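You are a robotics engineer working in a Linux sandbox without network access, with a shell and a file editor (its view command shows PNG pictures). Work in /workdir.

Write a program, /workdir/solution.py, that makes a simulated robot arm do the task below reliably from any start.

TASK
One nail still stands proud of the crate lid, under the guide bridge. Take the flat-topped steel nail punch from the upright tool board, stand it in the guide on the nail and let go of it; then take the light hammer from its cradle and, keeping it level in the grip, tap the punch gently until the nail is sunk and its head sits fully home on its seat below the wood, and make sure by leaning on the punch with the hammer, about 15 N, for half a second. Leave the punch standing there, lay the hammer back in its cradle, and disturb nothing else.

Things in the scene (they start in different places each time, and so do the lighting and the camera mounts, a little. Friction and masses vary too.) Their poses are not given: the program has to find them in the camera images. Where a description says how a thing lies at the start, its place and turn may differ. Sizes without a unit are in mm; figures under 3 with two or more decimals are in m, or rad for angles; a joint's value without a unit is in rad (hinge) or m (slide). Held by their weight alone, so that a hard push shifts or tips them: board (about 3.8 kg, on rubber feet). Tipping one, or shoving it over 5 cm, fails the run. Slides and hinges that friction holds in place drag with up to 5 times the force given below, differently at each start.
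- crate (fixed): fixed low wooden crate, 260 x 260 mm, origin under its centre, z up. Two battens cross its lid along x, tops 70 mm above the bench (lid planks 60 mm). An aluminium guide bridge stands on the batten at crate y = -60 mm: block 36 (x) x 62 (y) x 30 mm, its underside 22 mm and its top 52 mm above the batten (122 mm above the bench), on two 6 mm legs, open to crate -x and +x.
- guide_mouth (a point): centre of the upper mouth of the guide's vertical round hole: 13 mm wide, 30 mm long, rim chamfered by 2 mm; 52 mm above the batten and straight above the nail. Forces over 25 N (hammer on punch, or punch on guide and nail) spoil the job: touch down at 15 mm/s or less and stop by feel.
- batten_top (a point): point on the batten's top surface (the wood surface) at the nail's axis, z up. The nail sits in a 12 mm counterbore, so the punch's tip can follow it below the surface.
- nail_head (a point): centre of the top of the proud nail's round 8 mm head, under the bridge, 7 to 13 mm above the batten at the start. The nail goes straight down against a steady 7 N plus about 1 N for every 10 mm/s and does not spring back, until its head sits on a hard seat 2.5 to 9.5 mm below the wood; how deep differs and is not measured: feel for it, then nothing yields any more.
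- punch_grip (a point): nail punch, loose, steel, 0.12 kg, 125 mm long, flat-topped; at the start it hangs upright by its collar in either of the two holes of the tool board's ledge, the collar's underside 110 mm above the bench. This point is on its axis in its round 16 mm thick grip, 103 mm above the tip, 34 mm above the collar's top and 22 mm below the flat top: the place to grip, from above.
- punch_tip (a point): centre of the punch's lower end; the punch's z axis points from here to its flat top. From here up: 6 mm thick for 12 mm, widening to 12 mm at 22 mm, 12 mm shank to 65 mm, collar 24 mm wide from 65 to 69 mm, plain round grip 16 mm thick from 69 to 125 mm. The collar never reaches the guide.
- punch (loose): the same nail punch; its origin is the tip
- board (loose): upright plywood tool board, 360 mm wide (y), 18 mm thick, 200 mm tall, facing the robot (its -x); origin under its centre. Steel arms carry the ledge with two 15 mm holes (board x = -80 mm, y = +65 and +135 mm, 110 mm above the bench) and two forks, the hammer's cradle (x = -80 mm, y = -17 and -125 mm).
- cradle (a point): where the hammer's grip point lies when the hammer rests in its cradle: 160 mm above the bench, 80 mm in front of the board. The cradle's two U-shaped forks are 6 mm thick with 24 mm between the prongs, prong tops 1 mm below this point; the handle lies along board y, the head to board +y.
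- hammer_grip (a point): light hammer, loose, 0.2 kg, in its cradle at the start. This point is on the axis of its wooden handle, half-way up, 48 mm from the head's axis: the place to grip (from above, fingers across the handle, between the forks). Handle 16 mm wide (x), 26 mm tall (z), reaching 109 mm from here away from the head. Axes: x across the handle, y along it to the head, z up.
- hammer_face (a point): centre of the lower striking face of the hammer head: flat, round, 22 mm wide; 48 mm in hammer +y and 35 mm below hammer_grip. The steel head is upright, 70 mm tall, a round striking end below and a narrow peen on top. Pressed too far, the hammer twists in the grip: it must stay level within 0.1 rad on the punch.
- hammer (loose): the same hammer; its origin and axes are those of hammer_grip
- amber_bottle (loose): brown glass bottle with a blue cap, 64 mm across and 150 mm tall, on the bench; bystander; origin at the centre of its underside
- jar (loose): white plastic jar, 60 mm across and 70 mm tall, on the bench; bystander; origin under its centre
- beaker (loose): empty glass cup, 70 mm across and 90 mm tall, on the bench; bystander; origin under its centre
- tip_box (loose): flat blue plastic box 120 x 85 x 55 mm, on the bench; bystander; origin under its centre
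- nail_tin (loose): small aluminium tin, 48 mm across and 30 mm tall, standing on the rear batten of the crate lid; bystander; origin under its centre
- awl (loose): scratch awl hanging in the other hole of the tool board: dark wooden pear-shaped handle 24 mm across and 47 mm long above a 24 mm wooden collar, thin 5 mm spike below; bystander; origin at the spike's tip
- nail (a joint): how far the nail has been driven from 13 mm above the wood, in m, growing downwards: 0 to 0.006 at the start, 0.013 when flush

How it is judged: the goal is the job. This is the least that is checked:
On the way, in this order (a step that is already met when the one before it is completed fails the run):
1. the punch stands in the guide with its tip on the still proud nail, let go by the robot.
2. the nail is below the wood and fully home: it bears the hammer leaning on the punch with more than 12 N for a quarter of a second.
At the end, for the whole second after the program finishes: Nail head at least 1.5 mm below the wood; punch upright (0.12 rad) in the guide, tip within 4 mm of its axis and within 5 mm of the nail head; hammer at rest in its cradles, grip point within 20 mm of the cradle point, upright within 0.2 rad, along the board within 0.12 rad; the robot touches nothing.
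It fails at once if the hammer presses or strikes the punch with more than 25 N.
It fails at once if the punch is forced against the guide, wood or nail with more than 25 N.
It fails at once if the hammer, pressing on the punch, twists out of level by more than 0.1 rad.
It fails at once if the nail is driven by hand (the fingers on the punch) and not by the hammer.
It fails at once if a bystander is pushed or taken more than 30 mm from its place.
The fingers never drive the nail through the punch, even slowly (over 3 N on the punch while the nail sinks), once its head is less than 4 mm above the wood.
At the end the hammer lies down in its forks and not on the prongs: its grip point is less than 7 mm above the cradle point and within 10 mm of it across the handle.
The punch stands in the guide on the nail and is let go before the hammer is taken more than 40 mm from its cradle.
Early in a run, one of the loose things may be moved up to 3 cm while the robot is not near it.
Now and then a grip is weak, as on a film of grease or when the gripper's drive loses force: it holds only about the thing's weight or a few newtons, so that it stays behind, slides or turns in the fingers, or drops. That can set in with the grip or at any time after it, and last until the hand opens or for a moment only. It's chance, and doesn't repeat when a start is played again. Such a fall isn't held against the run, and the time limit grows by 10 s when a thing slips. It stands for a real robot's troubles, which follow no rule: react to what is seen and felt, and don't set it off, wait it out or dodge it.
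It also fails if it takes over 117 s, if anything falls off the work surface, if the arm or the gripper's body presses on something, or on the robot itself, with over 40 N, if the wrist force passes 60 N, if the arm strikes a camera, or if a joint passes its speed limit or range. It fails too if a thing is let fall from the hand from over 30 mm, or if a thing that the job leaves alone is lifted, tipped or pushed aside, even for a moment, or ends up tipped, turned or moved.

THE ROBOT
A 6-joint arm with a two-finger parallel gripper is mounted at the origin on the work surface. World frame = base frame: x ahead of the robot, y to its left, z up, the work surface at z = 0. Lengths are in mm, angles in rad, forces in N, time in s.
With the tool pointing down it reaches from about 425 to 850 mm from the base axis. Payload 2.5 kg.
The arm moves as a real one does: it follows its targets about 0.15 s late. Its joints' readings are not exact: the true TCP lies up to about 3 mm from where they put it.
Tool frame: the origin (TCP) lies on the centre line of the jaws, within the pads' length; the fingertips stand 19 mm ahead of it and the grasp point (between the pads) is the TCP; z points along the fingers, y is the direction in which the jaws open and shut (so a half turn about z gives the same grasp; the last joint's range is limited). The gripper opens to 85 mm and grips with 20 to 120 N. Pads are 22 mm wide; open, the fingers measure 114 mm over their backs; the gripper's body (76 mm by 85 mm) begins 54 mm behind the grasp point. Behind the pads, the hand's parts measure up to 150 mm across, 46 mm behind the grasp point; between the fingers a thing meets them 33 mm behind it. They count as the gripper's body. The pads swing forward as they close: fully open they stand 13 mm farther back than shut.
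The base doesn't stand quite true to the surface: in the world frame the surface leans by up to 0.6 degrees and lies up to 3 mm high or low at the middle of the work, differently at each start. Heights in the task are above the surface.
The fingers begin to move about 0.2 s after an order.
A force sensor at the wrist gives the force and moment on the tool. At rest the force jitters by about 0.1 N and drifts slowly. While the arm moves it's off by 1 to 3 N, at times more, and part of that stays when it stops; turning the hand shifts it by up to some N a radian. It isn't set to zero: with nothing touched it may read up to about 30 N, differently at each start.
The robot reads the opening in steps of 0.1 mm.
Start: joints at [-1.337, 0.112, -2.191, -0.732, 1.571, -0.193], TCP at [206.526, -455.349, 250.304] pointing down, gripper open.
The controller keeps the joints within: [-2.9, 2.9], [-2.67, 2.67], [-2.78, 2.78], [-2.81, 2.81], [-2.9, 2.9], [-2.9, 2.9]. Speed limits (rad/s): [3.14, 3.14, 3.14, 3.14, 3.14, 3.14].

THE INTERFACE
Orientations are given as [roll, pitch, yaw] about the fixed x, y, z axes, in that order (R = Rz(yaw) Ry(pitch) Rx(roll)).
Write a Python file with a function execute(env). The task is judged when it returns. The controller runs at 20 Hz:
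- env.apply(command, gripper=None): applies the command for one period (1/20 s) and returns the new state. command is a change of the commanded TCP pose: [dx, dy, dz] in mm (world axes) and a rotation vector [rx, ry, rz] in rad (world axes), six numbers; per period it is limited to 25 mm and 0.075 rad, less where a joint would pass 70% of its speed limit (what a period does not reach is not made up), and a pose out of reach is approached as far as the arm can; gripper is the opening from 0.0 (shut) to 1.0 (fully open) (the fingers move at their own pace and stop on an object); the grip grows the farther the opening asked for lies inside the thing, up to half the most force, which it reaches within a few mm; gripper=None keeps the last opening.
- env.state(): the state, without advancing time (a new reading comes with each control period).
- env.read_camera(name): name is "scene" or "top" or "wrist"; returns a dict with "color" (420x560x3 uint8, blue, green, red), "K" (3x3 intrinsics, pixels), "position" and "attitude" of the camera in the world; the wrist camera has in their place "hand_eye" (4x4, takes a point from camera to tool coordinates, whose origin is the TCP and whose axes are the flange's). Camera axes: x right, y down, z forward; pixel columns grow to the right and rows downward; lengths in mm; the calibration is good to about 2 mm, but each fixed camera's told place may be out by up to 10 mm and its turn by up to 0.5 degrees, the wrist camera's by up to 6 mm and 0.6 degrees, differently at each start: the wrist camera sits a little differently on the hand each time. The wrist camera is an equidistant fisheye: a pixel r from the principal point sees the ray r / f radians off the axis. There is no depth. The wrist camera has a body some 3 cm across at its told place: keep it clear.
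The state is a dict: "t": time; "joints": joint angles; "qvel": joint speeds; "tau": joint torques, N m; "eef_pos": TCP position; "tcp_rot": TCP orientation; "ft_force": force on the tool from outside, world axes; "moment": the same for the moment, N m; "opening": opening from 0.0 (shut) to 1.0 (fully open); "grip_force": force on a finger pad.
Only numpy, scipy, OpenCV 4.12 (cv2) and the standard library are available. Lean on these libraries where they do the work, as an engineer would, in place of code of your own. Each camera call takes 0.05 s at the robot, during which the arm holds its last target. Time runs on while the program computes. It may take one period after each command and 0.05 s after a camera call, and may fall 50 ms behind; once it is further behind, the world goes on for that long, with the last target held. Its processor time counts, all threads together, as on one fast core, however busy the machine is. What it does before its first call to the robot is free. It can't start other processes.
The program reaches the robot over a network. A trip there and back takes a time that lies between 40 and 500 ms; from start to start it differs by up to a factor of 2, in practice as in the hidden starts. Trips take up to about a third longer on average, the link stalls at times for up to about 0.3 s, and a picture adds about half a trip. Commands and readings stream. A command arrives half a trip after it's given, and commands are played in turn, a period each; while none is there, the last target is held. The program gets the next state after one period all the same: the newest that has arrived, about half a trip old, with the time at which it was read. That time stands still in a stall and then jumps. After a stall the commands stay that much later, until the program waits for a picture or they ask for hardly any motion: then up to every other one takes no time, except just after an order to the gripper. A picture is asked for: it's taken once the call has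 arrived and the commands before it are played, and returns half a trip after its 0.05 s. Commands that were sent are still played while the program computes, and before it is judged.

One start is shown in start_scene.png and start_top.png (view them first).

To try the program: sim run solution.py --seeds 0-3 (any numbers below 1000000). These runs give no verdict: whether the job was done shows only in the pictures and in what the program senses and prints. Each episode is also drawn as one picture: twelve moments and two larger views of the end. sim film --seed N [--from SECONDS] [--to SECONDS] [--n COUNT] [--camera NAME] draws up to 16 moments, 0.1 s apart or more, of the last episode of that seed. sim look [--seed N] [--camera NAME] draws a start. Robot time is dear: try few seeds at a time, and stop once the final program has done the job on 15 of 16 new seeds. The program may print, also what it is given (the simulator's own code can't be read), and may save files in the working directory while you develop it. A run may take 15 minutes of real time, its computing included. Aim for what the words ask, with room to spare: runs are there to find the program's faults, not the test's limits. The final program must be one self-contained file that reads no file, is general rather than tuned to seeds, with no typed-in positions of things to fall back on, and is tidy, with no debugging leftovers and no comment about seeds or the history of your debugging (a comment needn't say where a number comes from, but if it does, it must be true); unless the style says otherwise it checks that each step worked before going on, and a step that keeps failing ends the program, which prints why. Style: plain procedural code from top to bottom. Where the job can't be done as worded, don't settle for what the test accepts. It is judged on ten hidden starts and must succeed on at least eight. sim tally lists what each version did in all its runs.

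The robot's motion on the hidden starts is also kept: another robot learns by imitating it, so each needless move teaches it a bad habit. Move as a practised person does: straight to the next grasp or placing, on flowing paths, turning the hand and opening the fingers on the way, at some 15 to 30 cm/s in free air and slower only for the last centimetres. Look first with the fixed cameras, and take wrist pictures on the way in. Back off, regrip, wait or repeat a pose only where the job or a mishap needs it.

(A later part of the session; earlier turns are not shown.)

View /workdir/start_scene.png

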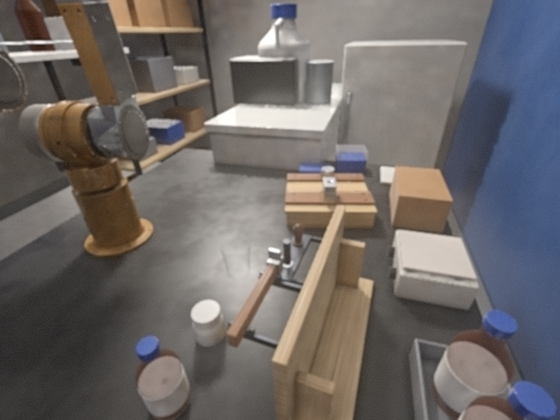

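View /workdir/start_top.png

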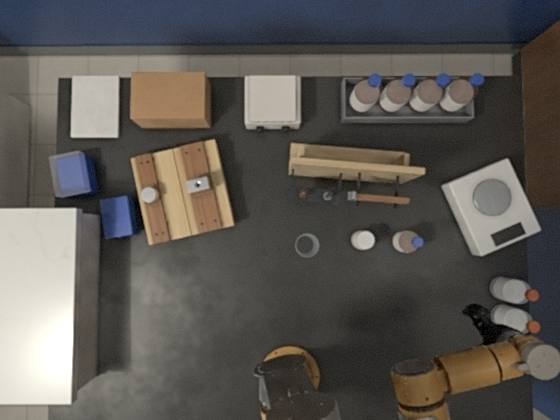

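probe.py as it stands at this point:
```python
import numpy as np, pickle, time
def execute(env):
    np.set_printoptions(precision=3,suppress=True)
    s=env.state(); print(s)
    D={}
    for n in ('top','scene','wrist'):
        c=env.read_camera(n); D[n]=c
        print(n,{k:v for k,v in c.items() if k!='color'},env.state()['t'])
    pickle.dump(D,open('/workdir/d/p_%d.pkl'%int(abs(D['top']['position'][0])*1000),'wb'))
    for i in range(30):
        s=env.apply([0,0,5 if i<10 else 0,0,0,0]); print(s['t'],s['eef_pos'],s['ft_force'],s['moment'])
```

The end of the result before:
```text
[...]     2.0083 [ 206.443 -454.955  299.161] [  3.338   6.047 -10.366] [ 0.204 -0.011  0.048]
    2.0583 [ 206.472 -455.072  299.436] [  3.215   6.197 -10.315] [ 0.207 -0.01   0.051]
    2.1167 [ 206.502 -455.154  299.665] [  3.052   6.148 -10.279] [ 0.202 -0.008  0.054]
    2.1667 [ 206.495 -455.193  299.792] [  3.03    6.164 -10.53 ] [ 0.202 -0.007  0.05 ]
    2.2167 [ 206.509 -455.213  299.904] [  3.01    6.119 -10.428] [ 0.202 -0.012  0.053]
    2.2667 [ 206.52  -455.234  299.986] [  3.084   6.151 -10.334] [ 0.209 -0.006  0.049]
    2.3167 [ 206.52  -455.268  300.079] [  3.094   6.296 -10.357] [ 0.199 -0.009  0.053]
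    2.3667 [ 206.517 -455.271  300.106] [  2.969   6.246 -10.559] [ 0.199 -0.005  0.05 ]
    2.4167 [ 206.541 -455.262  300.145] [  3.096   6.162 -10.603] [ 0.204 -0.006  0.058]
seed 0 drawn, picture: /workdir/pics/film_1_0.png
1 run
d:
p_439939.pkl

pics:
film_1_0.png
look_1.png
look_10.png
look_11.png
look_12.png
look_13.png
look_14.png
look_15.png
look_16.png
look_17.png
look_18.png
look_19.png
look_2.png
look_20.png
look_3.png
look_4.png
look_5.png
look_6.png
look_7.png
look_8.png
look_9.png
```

```bash
cd /workdir; cat > v.py <<'E'
import pickle,cv2,numpy as np
from scipy.spatial.transform import Rotation as Ro
D=pickle.load(open('d/p_439939.pkl','rb'));c=D['top']
R=Ro.from_euler('xyz',c['attitude']).as_matrix()
def rect(z):
    X,Y=np.meshgrid(np.arange(850,330,-.7),np.arange(500,-500,-.7),indexing='ij')
    P=(np.stack([X,Y,0*X+z],-1)-c['position'])@R
    u=P@c['K'].T; u=(u[...,:2]/u[...,2:]).astype('f4')
    return cv2.remap(c['color'],u[...,0],u[...,1],cv2.INTER_CUBIC)
cv2.imwrite('a.png',rect(160))
def hit(u,v,z):
    d=R@np.linalg.solve(c['K'],[u,v,1]);return c['position']+d*(z-c['position'][2])/d[2]
print(hit(249,242,122),hit(330,185,170),hit(353,182,190),hit(410,178,173))
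E
python3 v.py
```

View /workdir/a.png

```text
[423.86970565 112.99727921 122.        ] [ 577.82165557 -112.62310517  170.        ] [ 582.73569524 -171.65437781  190.        ] [ 594.33132915 -330.79841507  173.        ]
```

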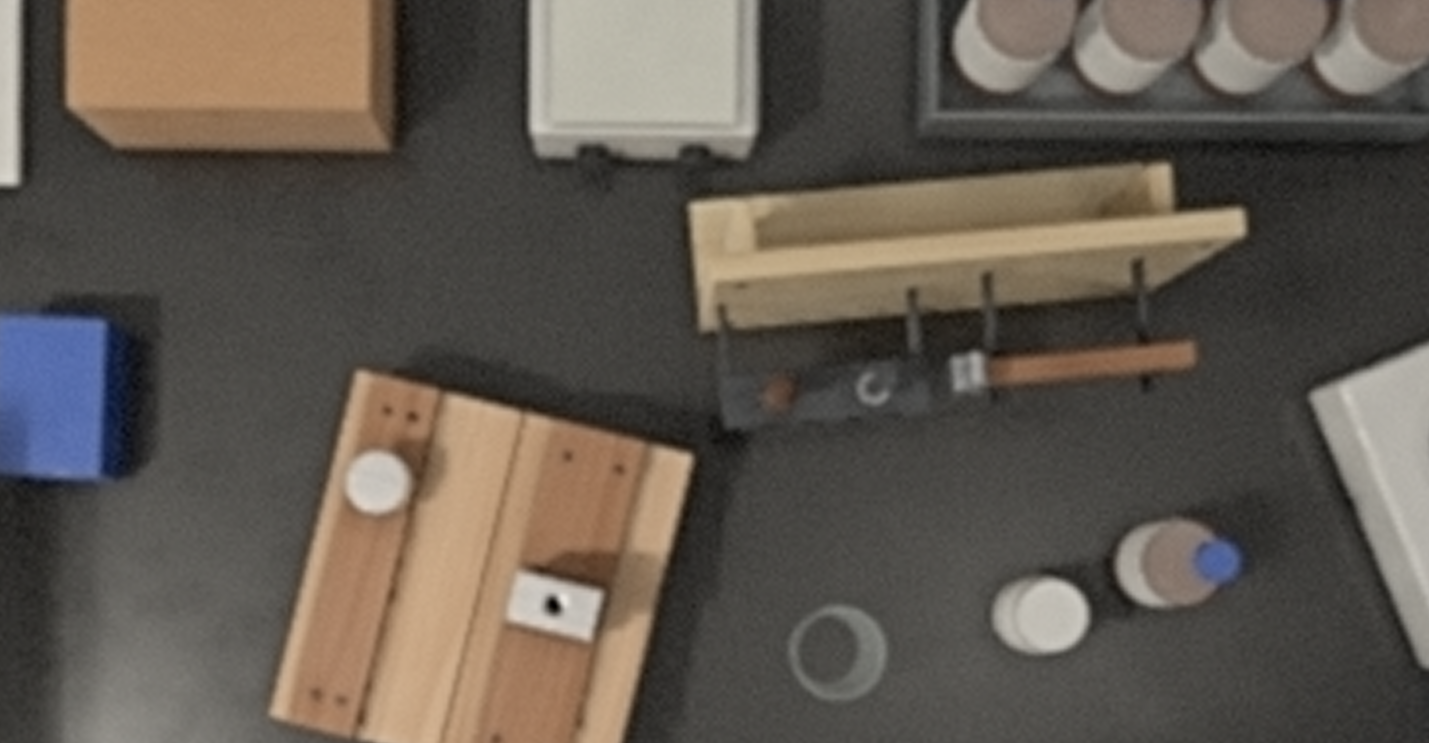

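```bash
cd /workdir; cat > probe.py <<'E'
import numpy as np, pickle, time
from scipy.spatial.transform import Rotation as Ro
def execute(env):
    np.set_printoptions(precision=3,suppress=True)
    L=[];P=[]
    cur=[np.array([206.526,-455.349,250.304]),Ro.from_euler('xyz',[np.pi,0,-1.144])]
    def ap(c,g=None):
        s=env.apply(c,g);L.append((cur[0].copy(),s));return s
    def mv(p,yaw,T,g=None):
        p=np.array(p,float);R=Ro.from_euler('xyz',[np.pi,0,yaw]);dp=p-cur[0];dr=(R*cur[1].inv()).as_rotvec()
        n=int(T*20);u=np.linspace(0,1,n+1);u=np.diff(u**3*(10-15*u+6*u*u))
        for k in u:
            cur[0]=cur[0]+dp*k;ap(np.r_[dp*k,dr*k],g)
        cur[1]=R
    def pic(name):
        for i in range(6):ap(np.zeros(6))
        s0=env.state();c=env.read_camera('wrist');s=env.state();P.append((name,c,s));print(name,s0['t'],s['t'],s['eef_pos'],s['tcp_rot'],s['opening'],s['ft_force'])
    y=-1.5
    mv([578,-150,300],y,2.5,.5);pic('a')
    mv([578,-112,240],y,1);pic('b')
    mv([578,-112,200],y,1);pic('c')
    mv([578,-112,250],y,1);
    mv([586,-222,250],y,1);pic('d')
    mv([586,-222,210],y,1);pic('e')
    mv([586,-222,280],y,1,0.)
    mv([424,113,280],y,2);pic('f')
    mv([424,113,240],y,1,.19);pic('g')
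    mv([424,113,240],0,2,.5);pic('h')
    mv([578,-112,240],0,2,.5);pic('i')
    pickle.dump((L,P),open('/workdir/d/probe1.pkl','wb'))
E
sim run probe.py --seeds 0; python3 -c "
import pickle,cv2,numpy as np
L,P=pickle.load(open('d/probe1.pkl','rb'))
I=[p[1]['color'] for p in P]
cv2.imwrite('a.png',np.vstack([np.hstack(I[i:i+3]) for i in (0,3,6)]))"
```

View /workdir/a.png

```text
seed 0: ran (22.67 s)
  peaks (forces smoothed over 0.04 s; joint_speed as a share of its limit): {'wrist_N': 0.91, 'joint_speed': 0.44}
  printed:
    a 2.7083 3.075 [ 577.916 -150.096  299.992] [ 3.142  0.    -1.501] 0.49925058548009366 [  4.347   5.585 -10.327]
    b 4.375 4.7167 [ 578.107 -112.138  240.38 ] [-3.141 -0.    -1.501] 0.49925058548009366 [  4.261   5.571 -10.198]
    c 6.0167 6.3667 [ 578.084 -112.005  200.196] [-3.141 -0.    -1.501] 0.49925058548009366 [  4.315   5.639 -10.141]
    d 8.675 9.0167 [ 586.075 -221.666  250.161] [-3.141 -0.    -1.5  ] 0.49925058548009366 [  4.31    5.757 -10.106]
    e 10.3167 10.6667 [ 586.09  -222.035  210.316] [-3.141 -0.    -1.501] 0.49925058548009366 [ 4.469  5.636 -9.985]
    f 13.975 14.325 [424.117 112.791 280.251] [-3.141 -0.    -1.501] 0.0 [  4.425   5.681 -10.147]
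    g 15.625 15.9667 [424.074 112.969 240.165] [-3.141 -0.    -1.501] 0.19011709601873536 [  4.448   5.67  -10.13 ]
    h 18.275 18.625 [424.001 113.02  240.007] [-3.142 -0.    -0.001] 0.49925058548009366 [ -0.651   4.496 -10.175]
    i 20.925 21.2833 [ 578.01  -111.87   240.124] [ 3.142 -0.    -0.001] 0.49925058548009366 [ -0.775   4.914 -10.084]
seed 0 drawn, picture: /workdir/pics/film_2_0.png
1 run
```

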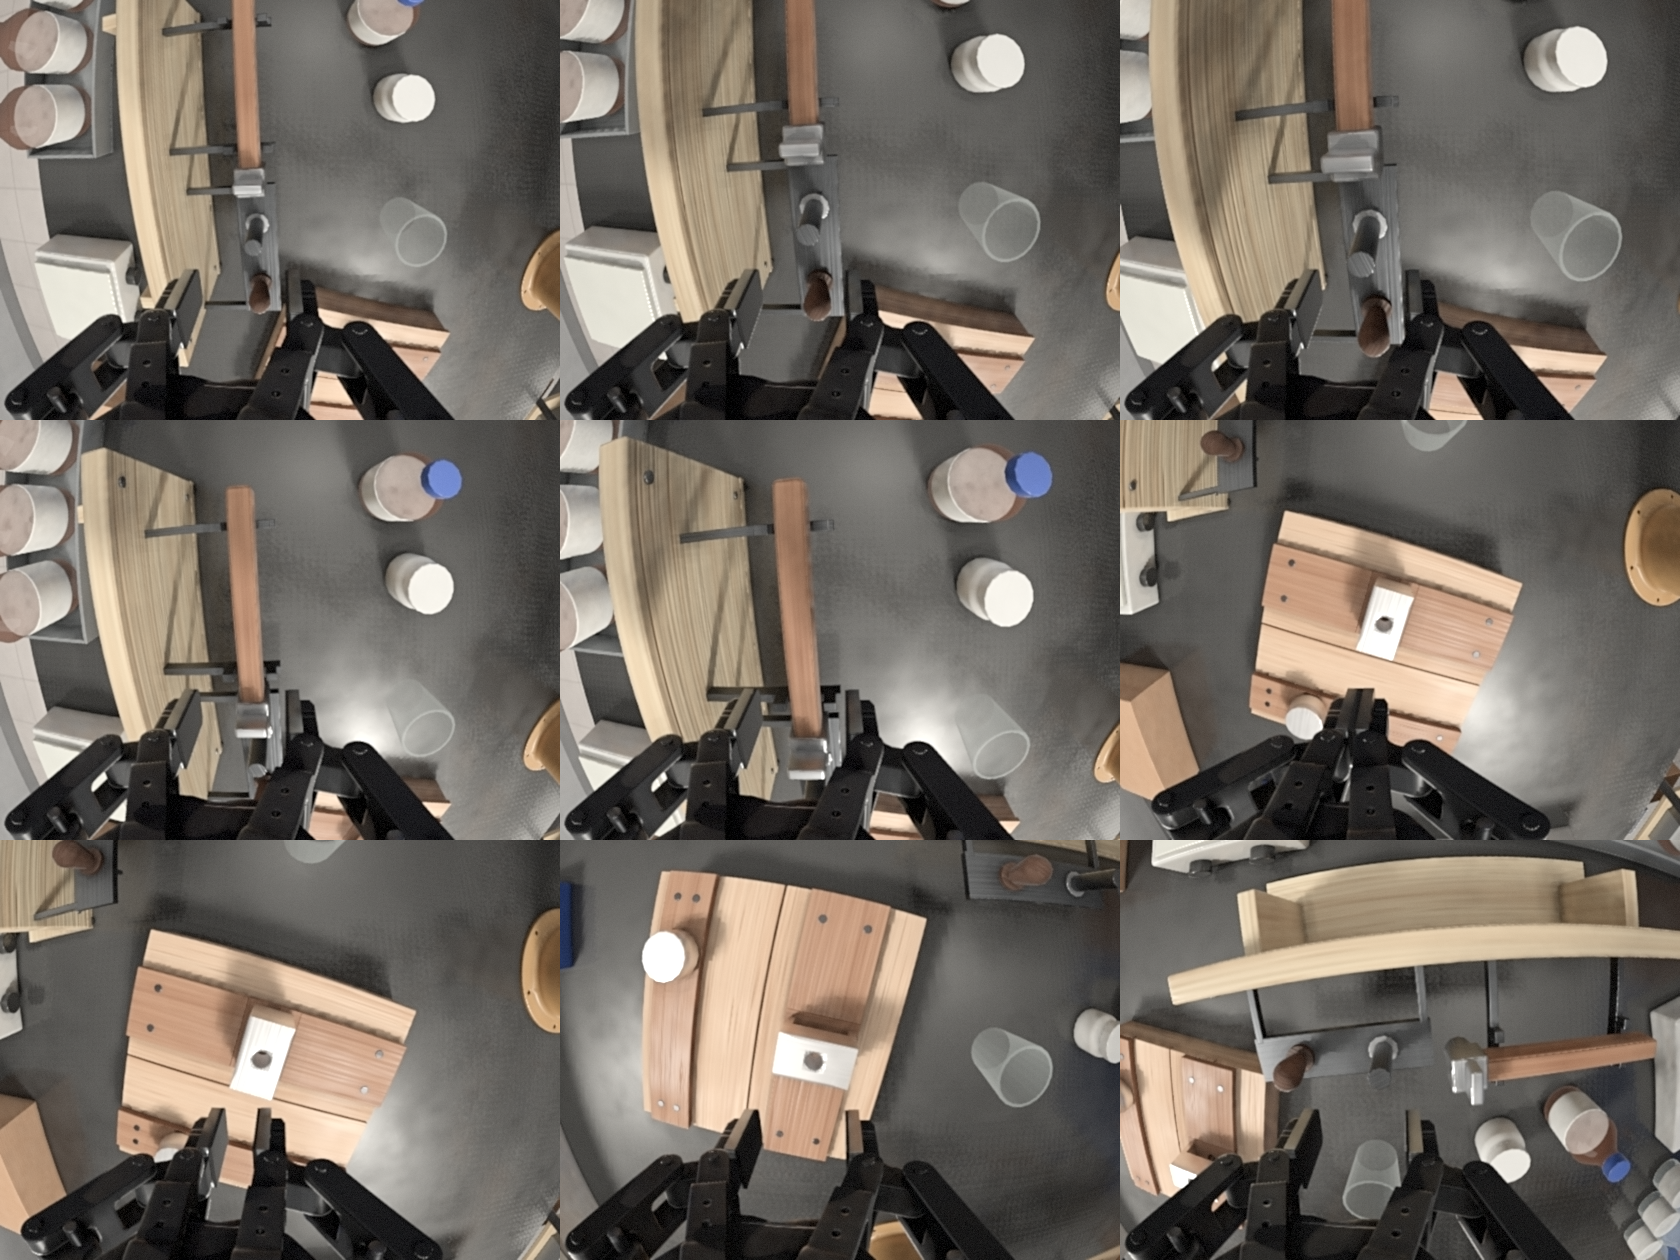

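```bash
cd /workdir; python3 -c "
import pickle,cv2,numpy as np
L,P=pickle.load(open('d/probe1.pkl','rb'))
def z(i,x,y,w,h,k=4,g=.6):
    I=P[i][1]['color'][y:y+h,x:x+w];I=(255*(I/255.)**g).astype('u1');return cv2.resize(I,None,fx=k,fy=k,interpolation=cv2.INTER_CUBIC)
cv2.imwrite('a.png',np.vstack([np.hstack([z(1,140,110,210,240),z(2,140,110,210,240)]),np.hstack([z(6,140,150,210,190),z(7,140,150,210,190)])]))
"
```

View /workdir/a.png

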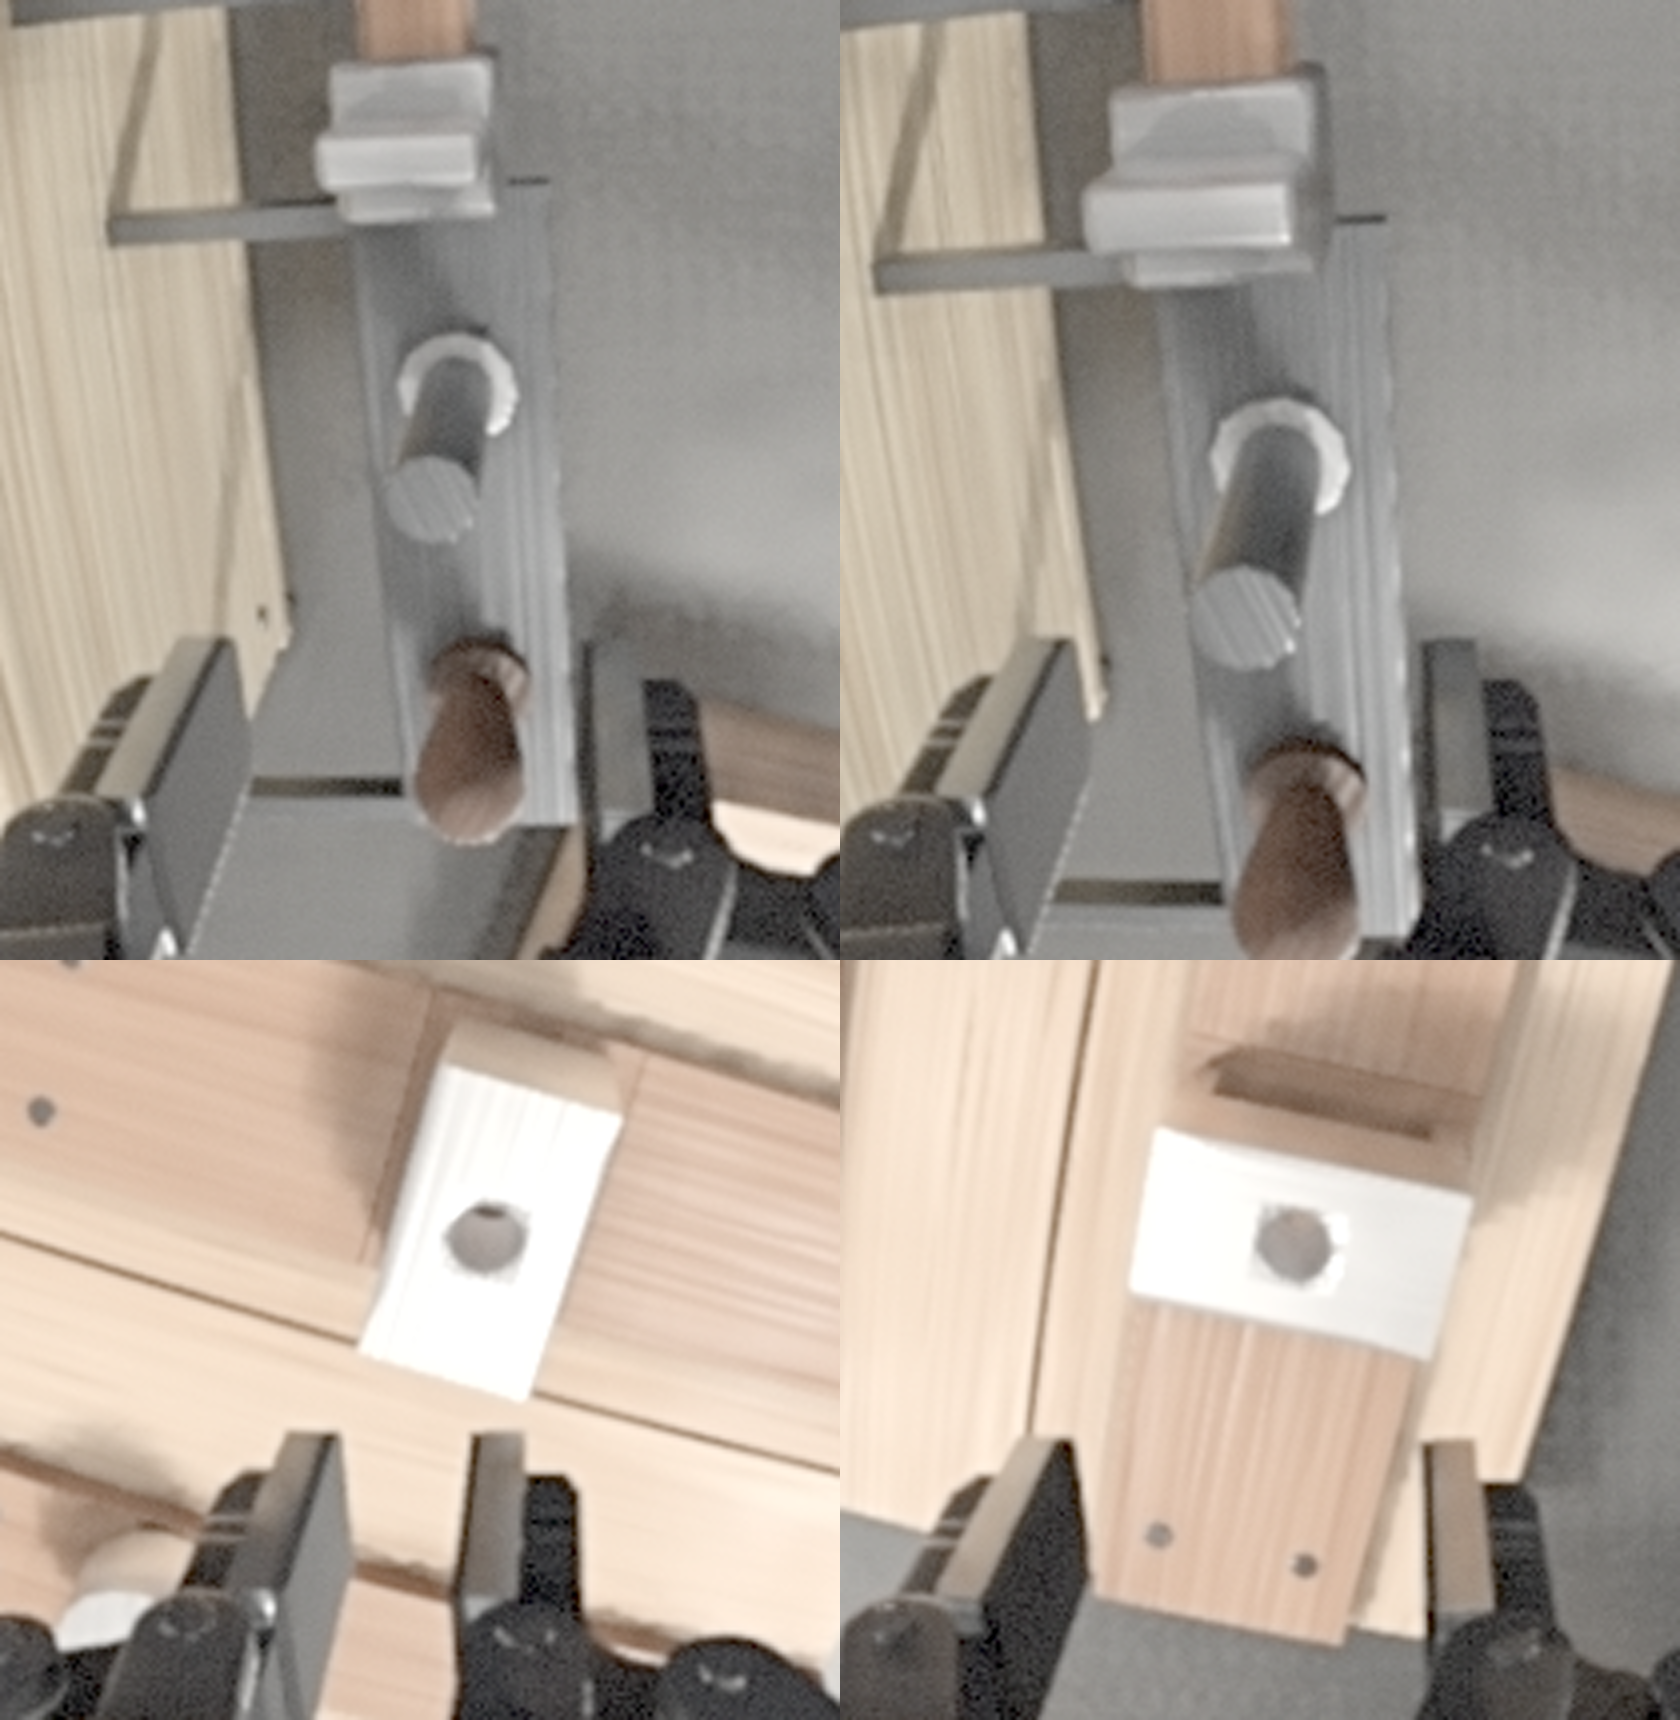

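```bash
cd /workdir; cat > plot.py <<'E'
import cv2,numpy as np
def plot(rows,fn='a.png',W=1600,H=260):
    out=[]
    for name,t,Y in rows:
        Y=np.array(Y,float).reshape(len(t),-1);t=np.array(t);I=np.full((H,W,3),255,'u1')
        lo,hi=Y.min(),Y.max()+1e-9
        st=10**np.floor(np.log10((hi-lo)/2)); st*= 5 if (hi-lo)/st>15 else 2 if (hi-lo)/st>8 else 1
        fy=lambda y:H-15-(y-lo)/(hi-lo)*(H-30); fx=lambda x:50+(x-t[0])/(t[-1]-t[0])*(W-60)
        for g in np.arange(np.ceil(lo/st)*st,hi,st):
            cv2.line(I,(50,int(fy(g))),(W,int(fy(g))),(220,)*3);cv2.putText(I,'%.4g'%g,(0,int(fy(g))+4),0,.4,(0,0,0))
        for g in np.arange(np.ceil(t[0]),t[-1],1 if t[-1]-t[0]<40 else 2):
            cv2.line(I,(int(fx(g)),0),(int(fx(g)),H),(220,)*3);cv2.putText(I,'%d'%g,(int(fx(g)),H-2),0,.4,(0,0,0))
        for k in range(Y.shape[1]):
            cv2.polylines(I,[np.c_[fx(t),fy(Y[:,k])].astype('i4')],False,[(0,0,220),(0,150,0),(220,0,0),(0,0,0)][k%4],1,cv2.LINE_AA)
        cv2.putText(I,name,(60,14),0,.5,(0,0,0));out.append(I)
    cv2.imwrite(fn,np.vstack(out))
E
python3 -c "
import pickle,numpy as np
from plot import plot
L,P=pickle.load(open('d/probe1.pkl','rb'))
t=[s['t'] for c,s in L]
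plot([('err',t,[np.clip(s['eef_pos']-c,-3,3) for c,s in L]),('f',t,[s['ft_force']-L[0][1]['ft_force'] for c,s in L]),('m',t,[s['moment']-L[0][1]['moment'] for c,s in L]),('o',t,[s['opening'] for c,s in L]),('q',t,[s['joints'][1:4] for c,s in L])])
"
cat > co.py <<'E'
import numpy as np,cv2
from scipy.spatial.transform import Rotation
def rot_z(a):
    return Rotation.from_rotvec([0,0,a]).as_matrix()
def project(view,P):
    c=(P-view['p'])@view['R']
    if view['fisheye']:
        r=np.hypot(c[...,0],c[...,1])+1e-9
        s=np.arctan2(r,c[...,2])/r
    else: s=1/c[...,2]
    K=view['K']
    return c[...,:2]*s[...,None]*K[[0,1],[0,1]]+K[:2,2]
def sample(img,uv):
    uv=uv.astype('f4');return cv2.remap(img,uv[...,0],uv[...,1],cv2.INTER_LINEAR)
def woodiness(img):
    b,g,r=cv2.split(img.astype('f4'))
    return np.clip(((r-b)/(r+b+20)-.06)/.08,0,1)
def search(view,layers,centre,span,yaws,cell):
    """layers: (image,z,x0,x1,y0,y1,weight)"""
    reach=max(abs(v) for l in layers for v in l[2:6])
    n=int(span/cell);m=n+int(reach/cell)+2
    g=np.arange(-m,m+1)*cell
    best=(-1e9,)
    for yaw in yaws:
        R=rot_z(yaw);G=np.stack(np.meshgrid(g,g,[0.],indexing='ij'),-1)[:,:,0]@R.T+[centre[0],centre[1],0]
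        S=0;C={}
        for img,z,x0,x1,y0,y1,w in layers:
            k=(id(img),z)
            if k not in C: C[k]=cv2.integral(sample(img,project(view,G+[0,0,z])))
            I=C[k];a,b,c,d=[m-n+int(np.floor(v/cell+1)) for v in (x0,x1,y0,y1)];N=2*n+1
            S=S+w*(I[b:b+N,d:d+N]-I[a:a+N,d:d+N]-I[b:b+N,c:c+N]+I[a:a+N,c:c+N])/((b-a)*(d-c))
        i,j=np.unravel_index(S.argmax(),S.shape)
        if S[i,j]>best[0]: best=(S[i,j],G[m-n+i,m-n+j],yaw)
    return best
E
cat > t1.py <<'E'
from co import *
import pickle,time
c=pickle.load(open('d/p_439939.pkl','rb'))['top']
v=dict(K=c['K'],p=c['position'],R=Rotation.from_euler('xyz',c['attitude']).as_matrix(),fisheye=False)
O=[]
for i in range(9,21):
    I=cv2.imread(f'pics/look_{i}.png');w=woodiness(I);t=time.process_time()
    B=[(w,200,-9,9,-180,180,1),(w,173,-88,-72,-150,-15,1),(w,173,-66,-54,-150,-15,-.5),(w,173,-106,-94,-150,-15,-.5),(w,173,-88,-72,-175,-160,-.3),(w,173,-88,-72,-5,15,-.3),(w,200,-9,9,185,200,-.2),(w,200,-9,9,-200,-185,-.2)]
    b=search(v,B,(600,0),350,np.arange(-.5,.51,.05),5)
    Cr=[(w,60,-130,130,-130,130,1)]+[(w,60,*r,-.25) for r in ((-150,-134,-130,130),(134,150,-130,130),(-130,130,-150,-134),(-130,130,134,150))]
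    cr=search(v,Cr,(550,0),400,np.arange(-.75,.76,.075),8)
    print(b,cr,time.process_time()-t)
    I=cv2.resize(I,None,fx=2,fy=2)
    for r,Ls in((b,B[:2]),(cr,Cr[:1])):
        for _,z,x0,x1,y0,y1,_ in Ls:
            cv2.polylines(I,[(2*project(v,np.array([[x0,y0,z],[x1,y0,z],[x1,y1,z],[x0,y1,z]])@rot_z(r[2]).T+r[1])+.5).astype('i4')],True,(0,255,0))
    O.append(I[240:560,240:960])
cv2.imwrite('b.png',np.vstack([np.hstack(O[i:i+3]) for i in (0,3,6,9)]))
E
python3 t1.py
```

View /workdir/a.png

View /workdir/b.png

```text
(np.float64(1.556829978320187), array([ 660.29931704, -300.48126791,    0.        ]), np.float64(0.09999999999999987)) (np.float64(0.6377382761785835), array([859.33289073, 362.29430401,   0.        ]), np.float64(0.14999999999999947)) 0.18036044699999998
(np.float64(1.6135734514051612), array([ 631.47021414, -228.71297651,    0.        ]), np.float64(0.04999999999999982)) (np.float64(0.6586857435070613), array([870., 352.,   0.]), np.float64(-4.440892098500626e-16)) 0.12023931499999996
(np.float64(1.6015158303486565), array([ 630., -260.,    0.]), np.float64(-1.1102230246251565e-16)) (np.float64(0.6187034397285741), array([855.49817665, 311.7673236 ,   0.        ]), np.float64(0.07499999999999951)) 0.11507929700000008
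(np.float64(1.4682991393228018), array([ 591.65659778, -270.47252659,    0.        ]), np.float64(0.24999999999999978)) (np.float64(0.626340037696402), array([862., 328.,   0.]), np.float64(-4.440892098500626e-16)) 0.11492892700000001
(np.float64(1.6827714838373566), array([ 623.97750437, -179.02535933,    0.        ]), np.float64(0.04999999999999982)) (np.float64(0.6840038924809374), array([859.87906124, 360.23182453,   0.        ]), np.float64(0.07499999999999951)) 0.11477812700000012
(np.float64(1.4605791106183954), array([ 525.83508676, -181.52015217,    0.        ]), np.float64(-0.0500000000000001)) (np.float64(0.6817830311378206), array([862., 360.,   0.]), np.float64(-4.440892098500626e-16)) 0.1152326669999999
(np.float64(1.5646348406428499), array([ 635., -230.,    0.]), np.float64(-1.1102230246251565e-16)) (np.float64(0.6259700808138469), array([838.34428024, 326.52346938,   0.        ]), np.float64(0.07499999999999951)) 0.110812731
(np.float64(1.608137534501715), array([ 637.22108117, -280.11531753,    0.        ]), np.float64(-0.10000000000000009)) (np.float64(0.6903106719330632), array([870., 360.,   0.]), np.float64(-4.440892098500626e-16)) 0.11484524600000001
(np.float64(1.5770794357201887), array([ 610.74552139, -214.73130598,    0.        ]), np.float64(0.04999999999999982)) (np.float64(0.6676850601242772), array([819.99150852, 357.23463624,   0.        ]), np.float64(0.07499999999999951)) 0.11318023399999988
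(np.float64(1.5967775625007494), array([ 646.50005324, -240.75453277,    0.        ]), np.float64(0.1499999999999999)) (np.float64(0.6714739747817897), array([862., 352.,   0.]), np.float64(-4.440892098500626e-16)) 0.114189616
(np.float64(1.3901513179846878), array([ 651.33095954, -261.18026838,    0.        ]), np.float64(0.09999999999999987)) (np.float64(0.614452867797585), array([814., 328.,   0.]), np.float64(-4.440892098500626e-16)) 0.1159162979999997
(np.float64(1.8577594166814153), array([ 548.6779759 , -127.34225474,    0.        ]), np.float64(-0.20000000000000007)) (np.float64(0.6468717509063563), array([830., 360.,   0.]), np.float64(-4.440892098500626e-16)) 0.11321538400000009
```

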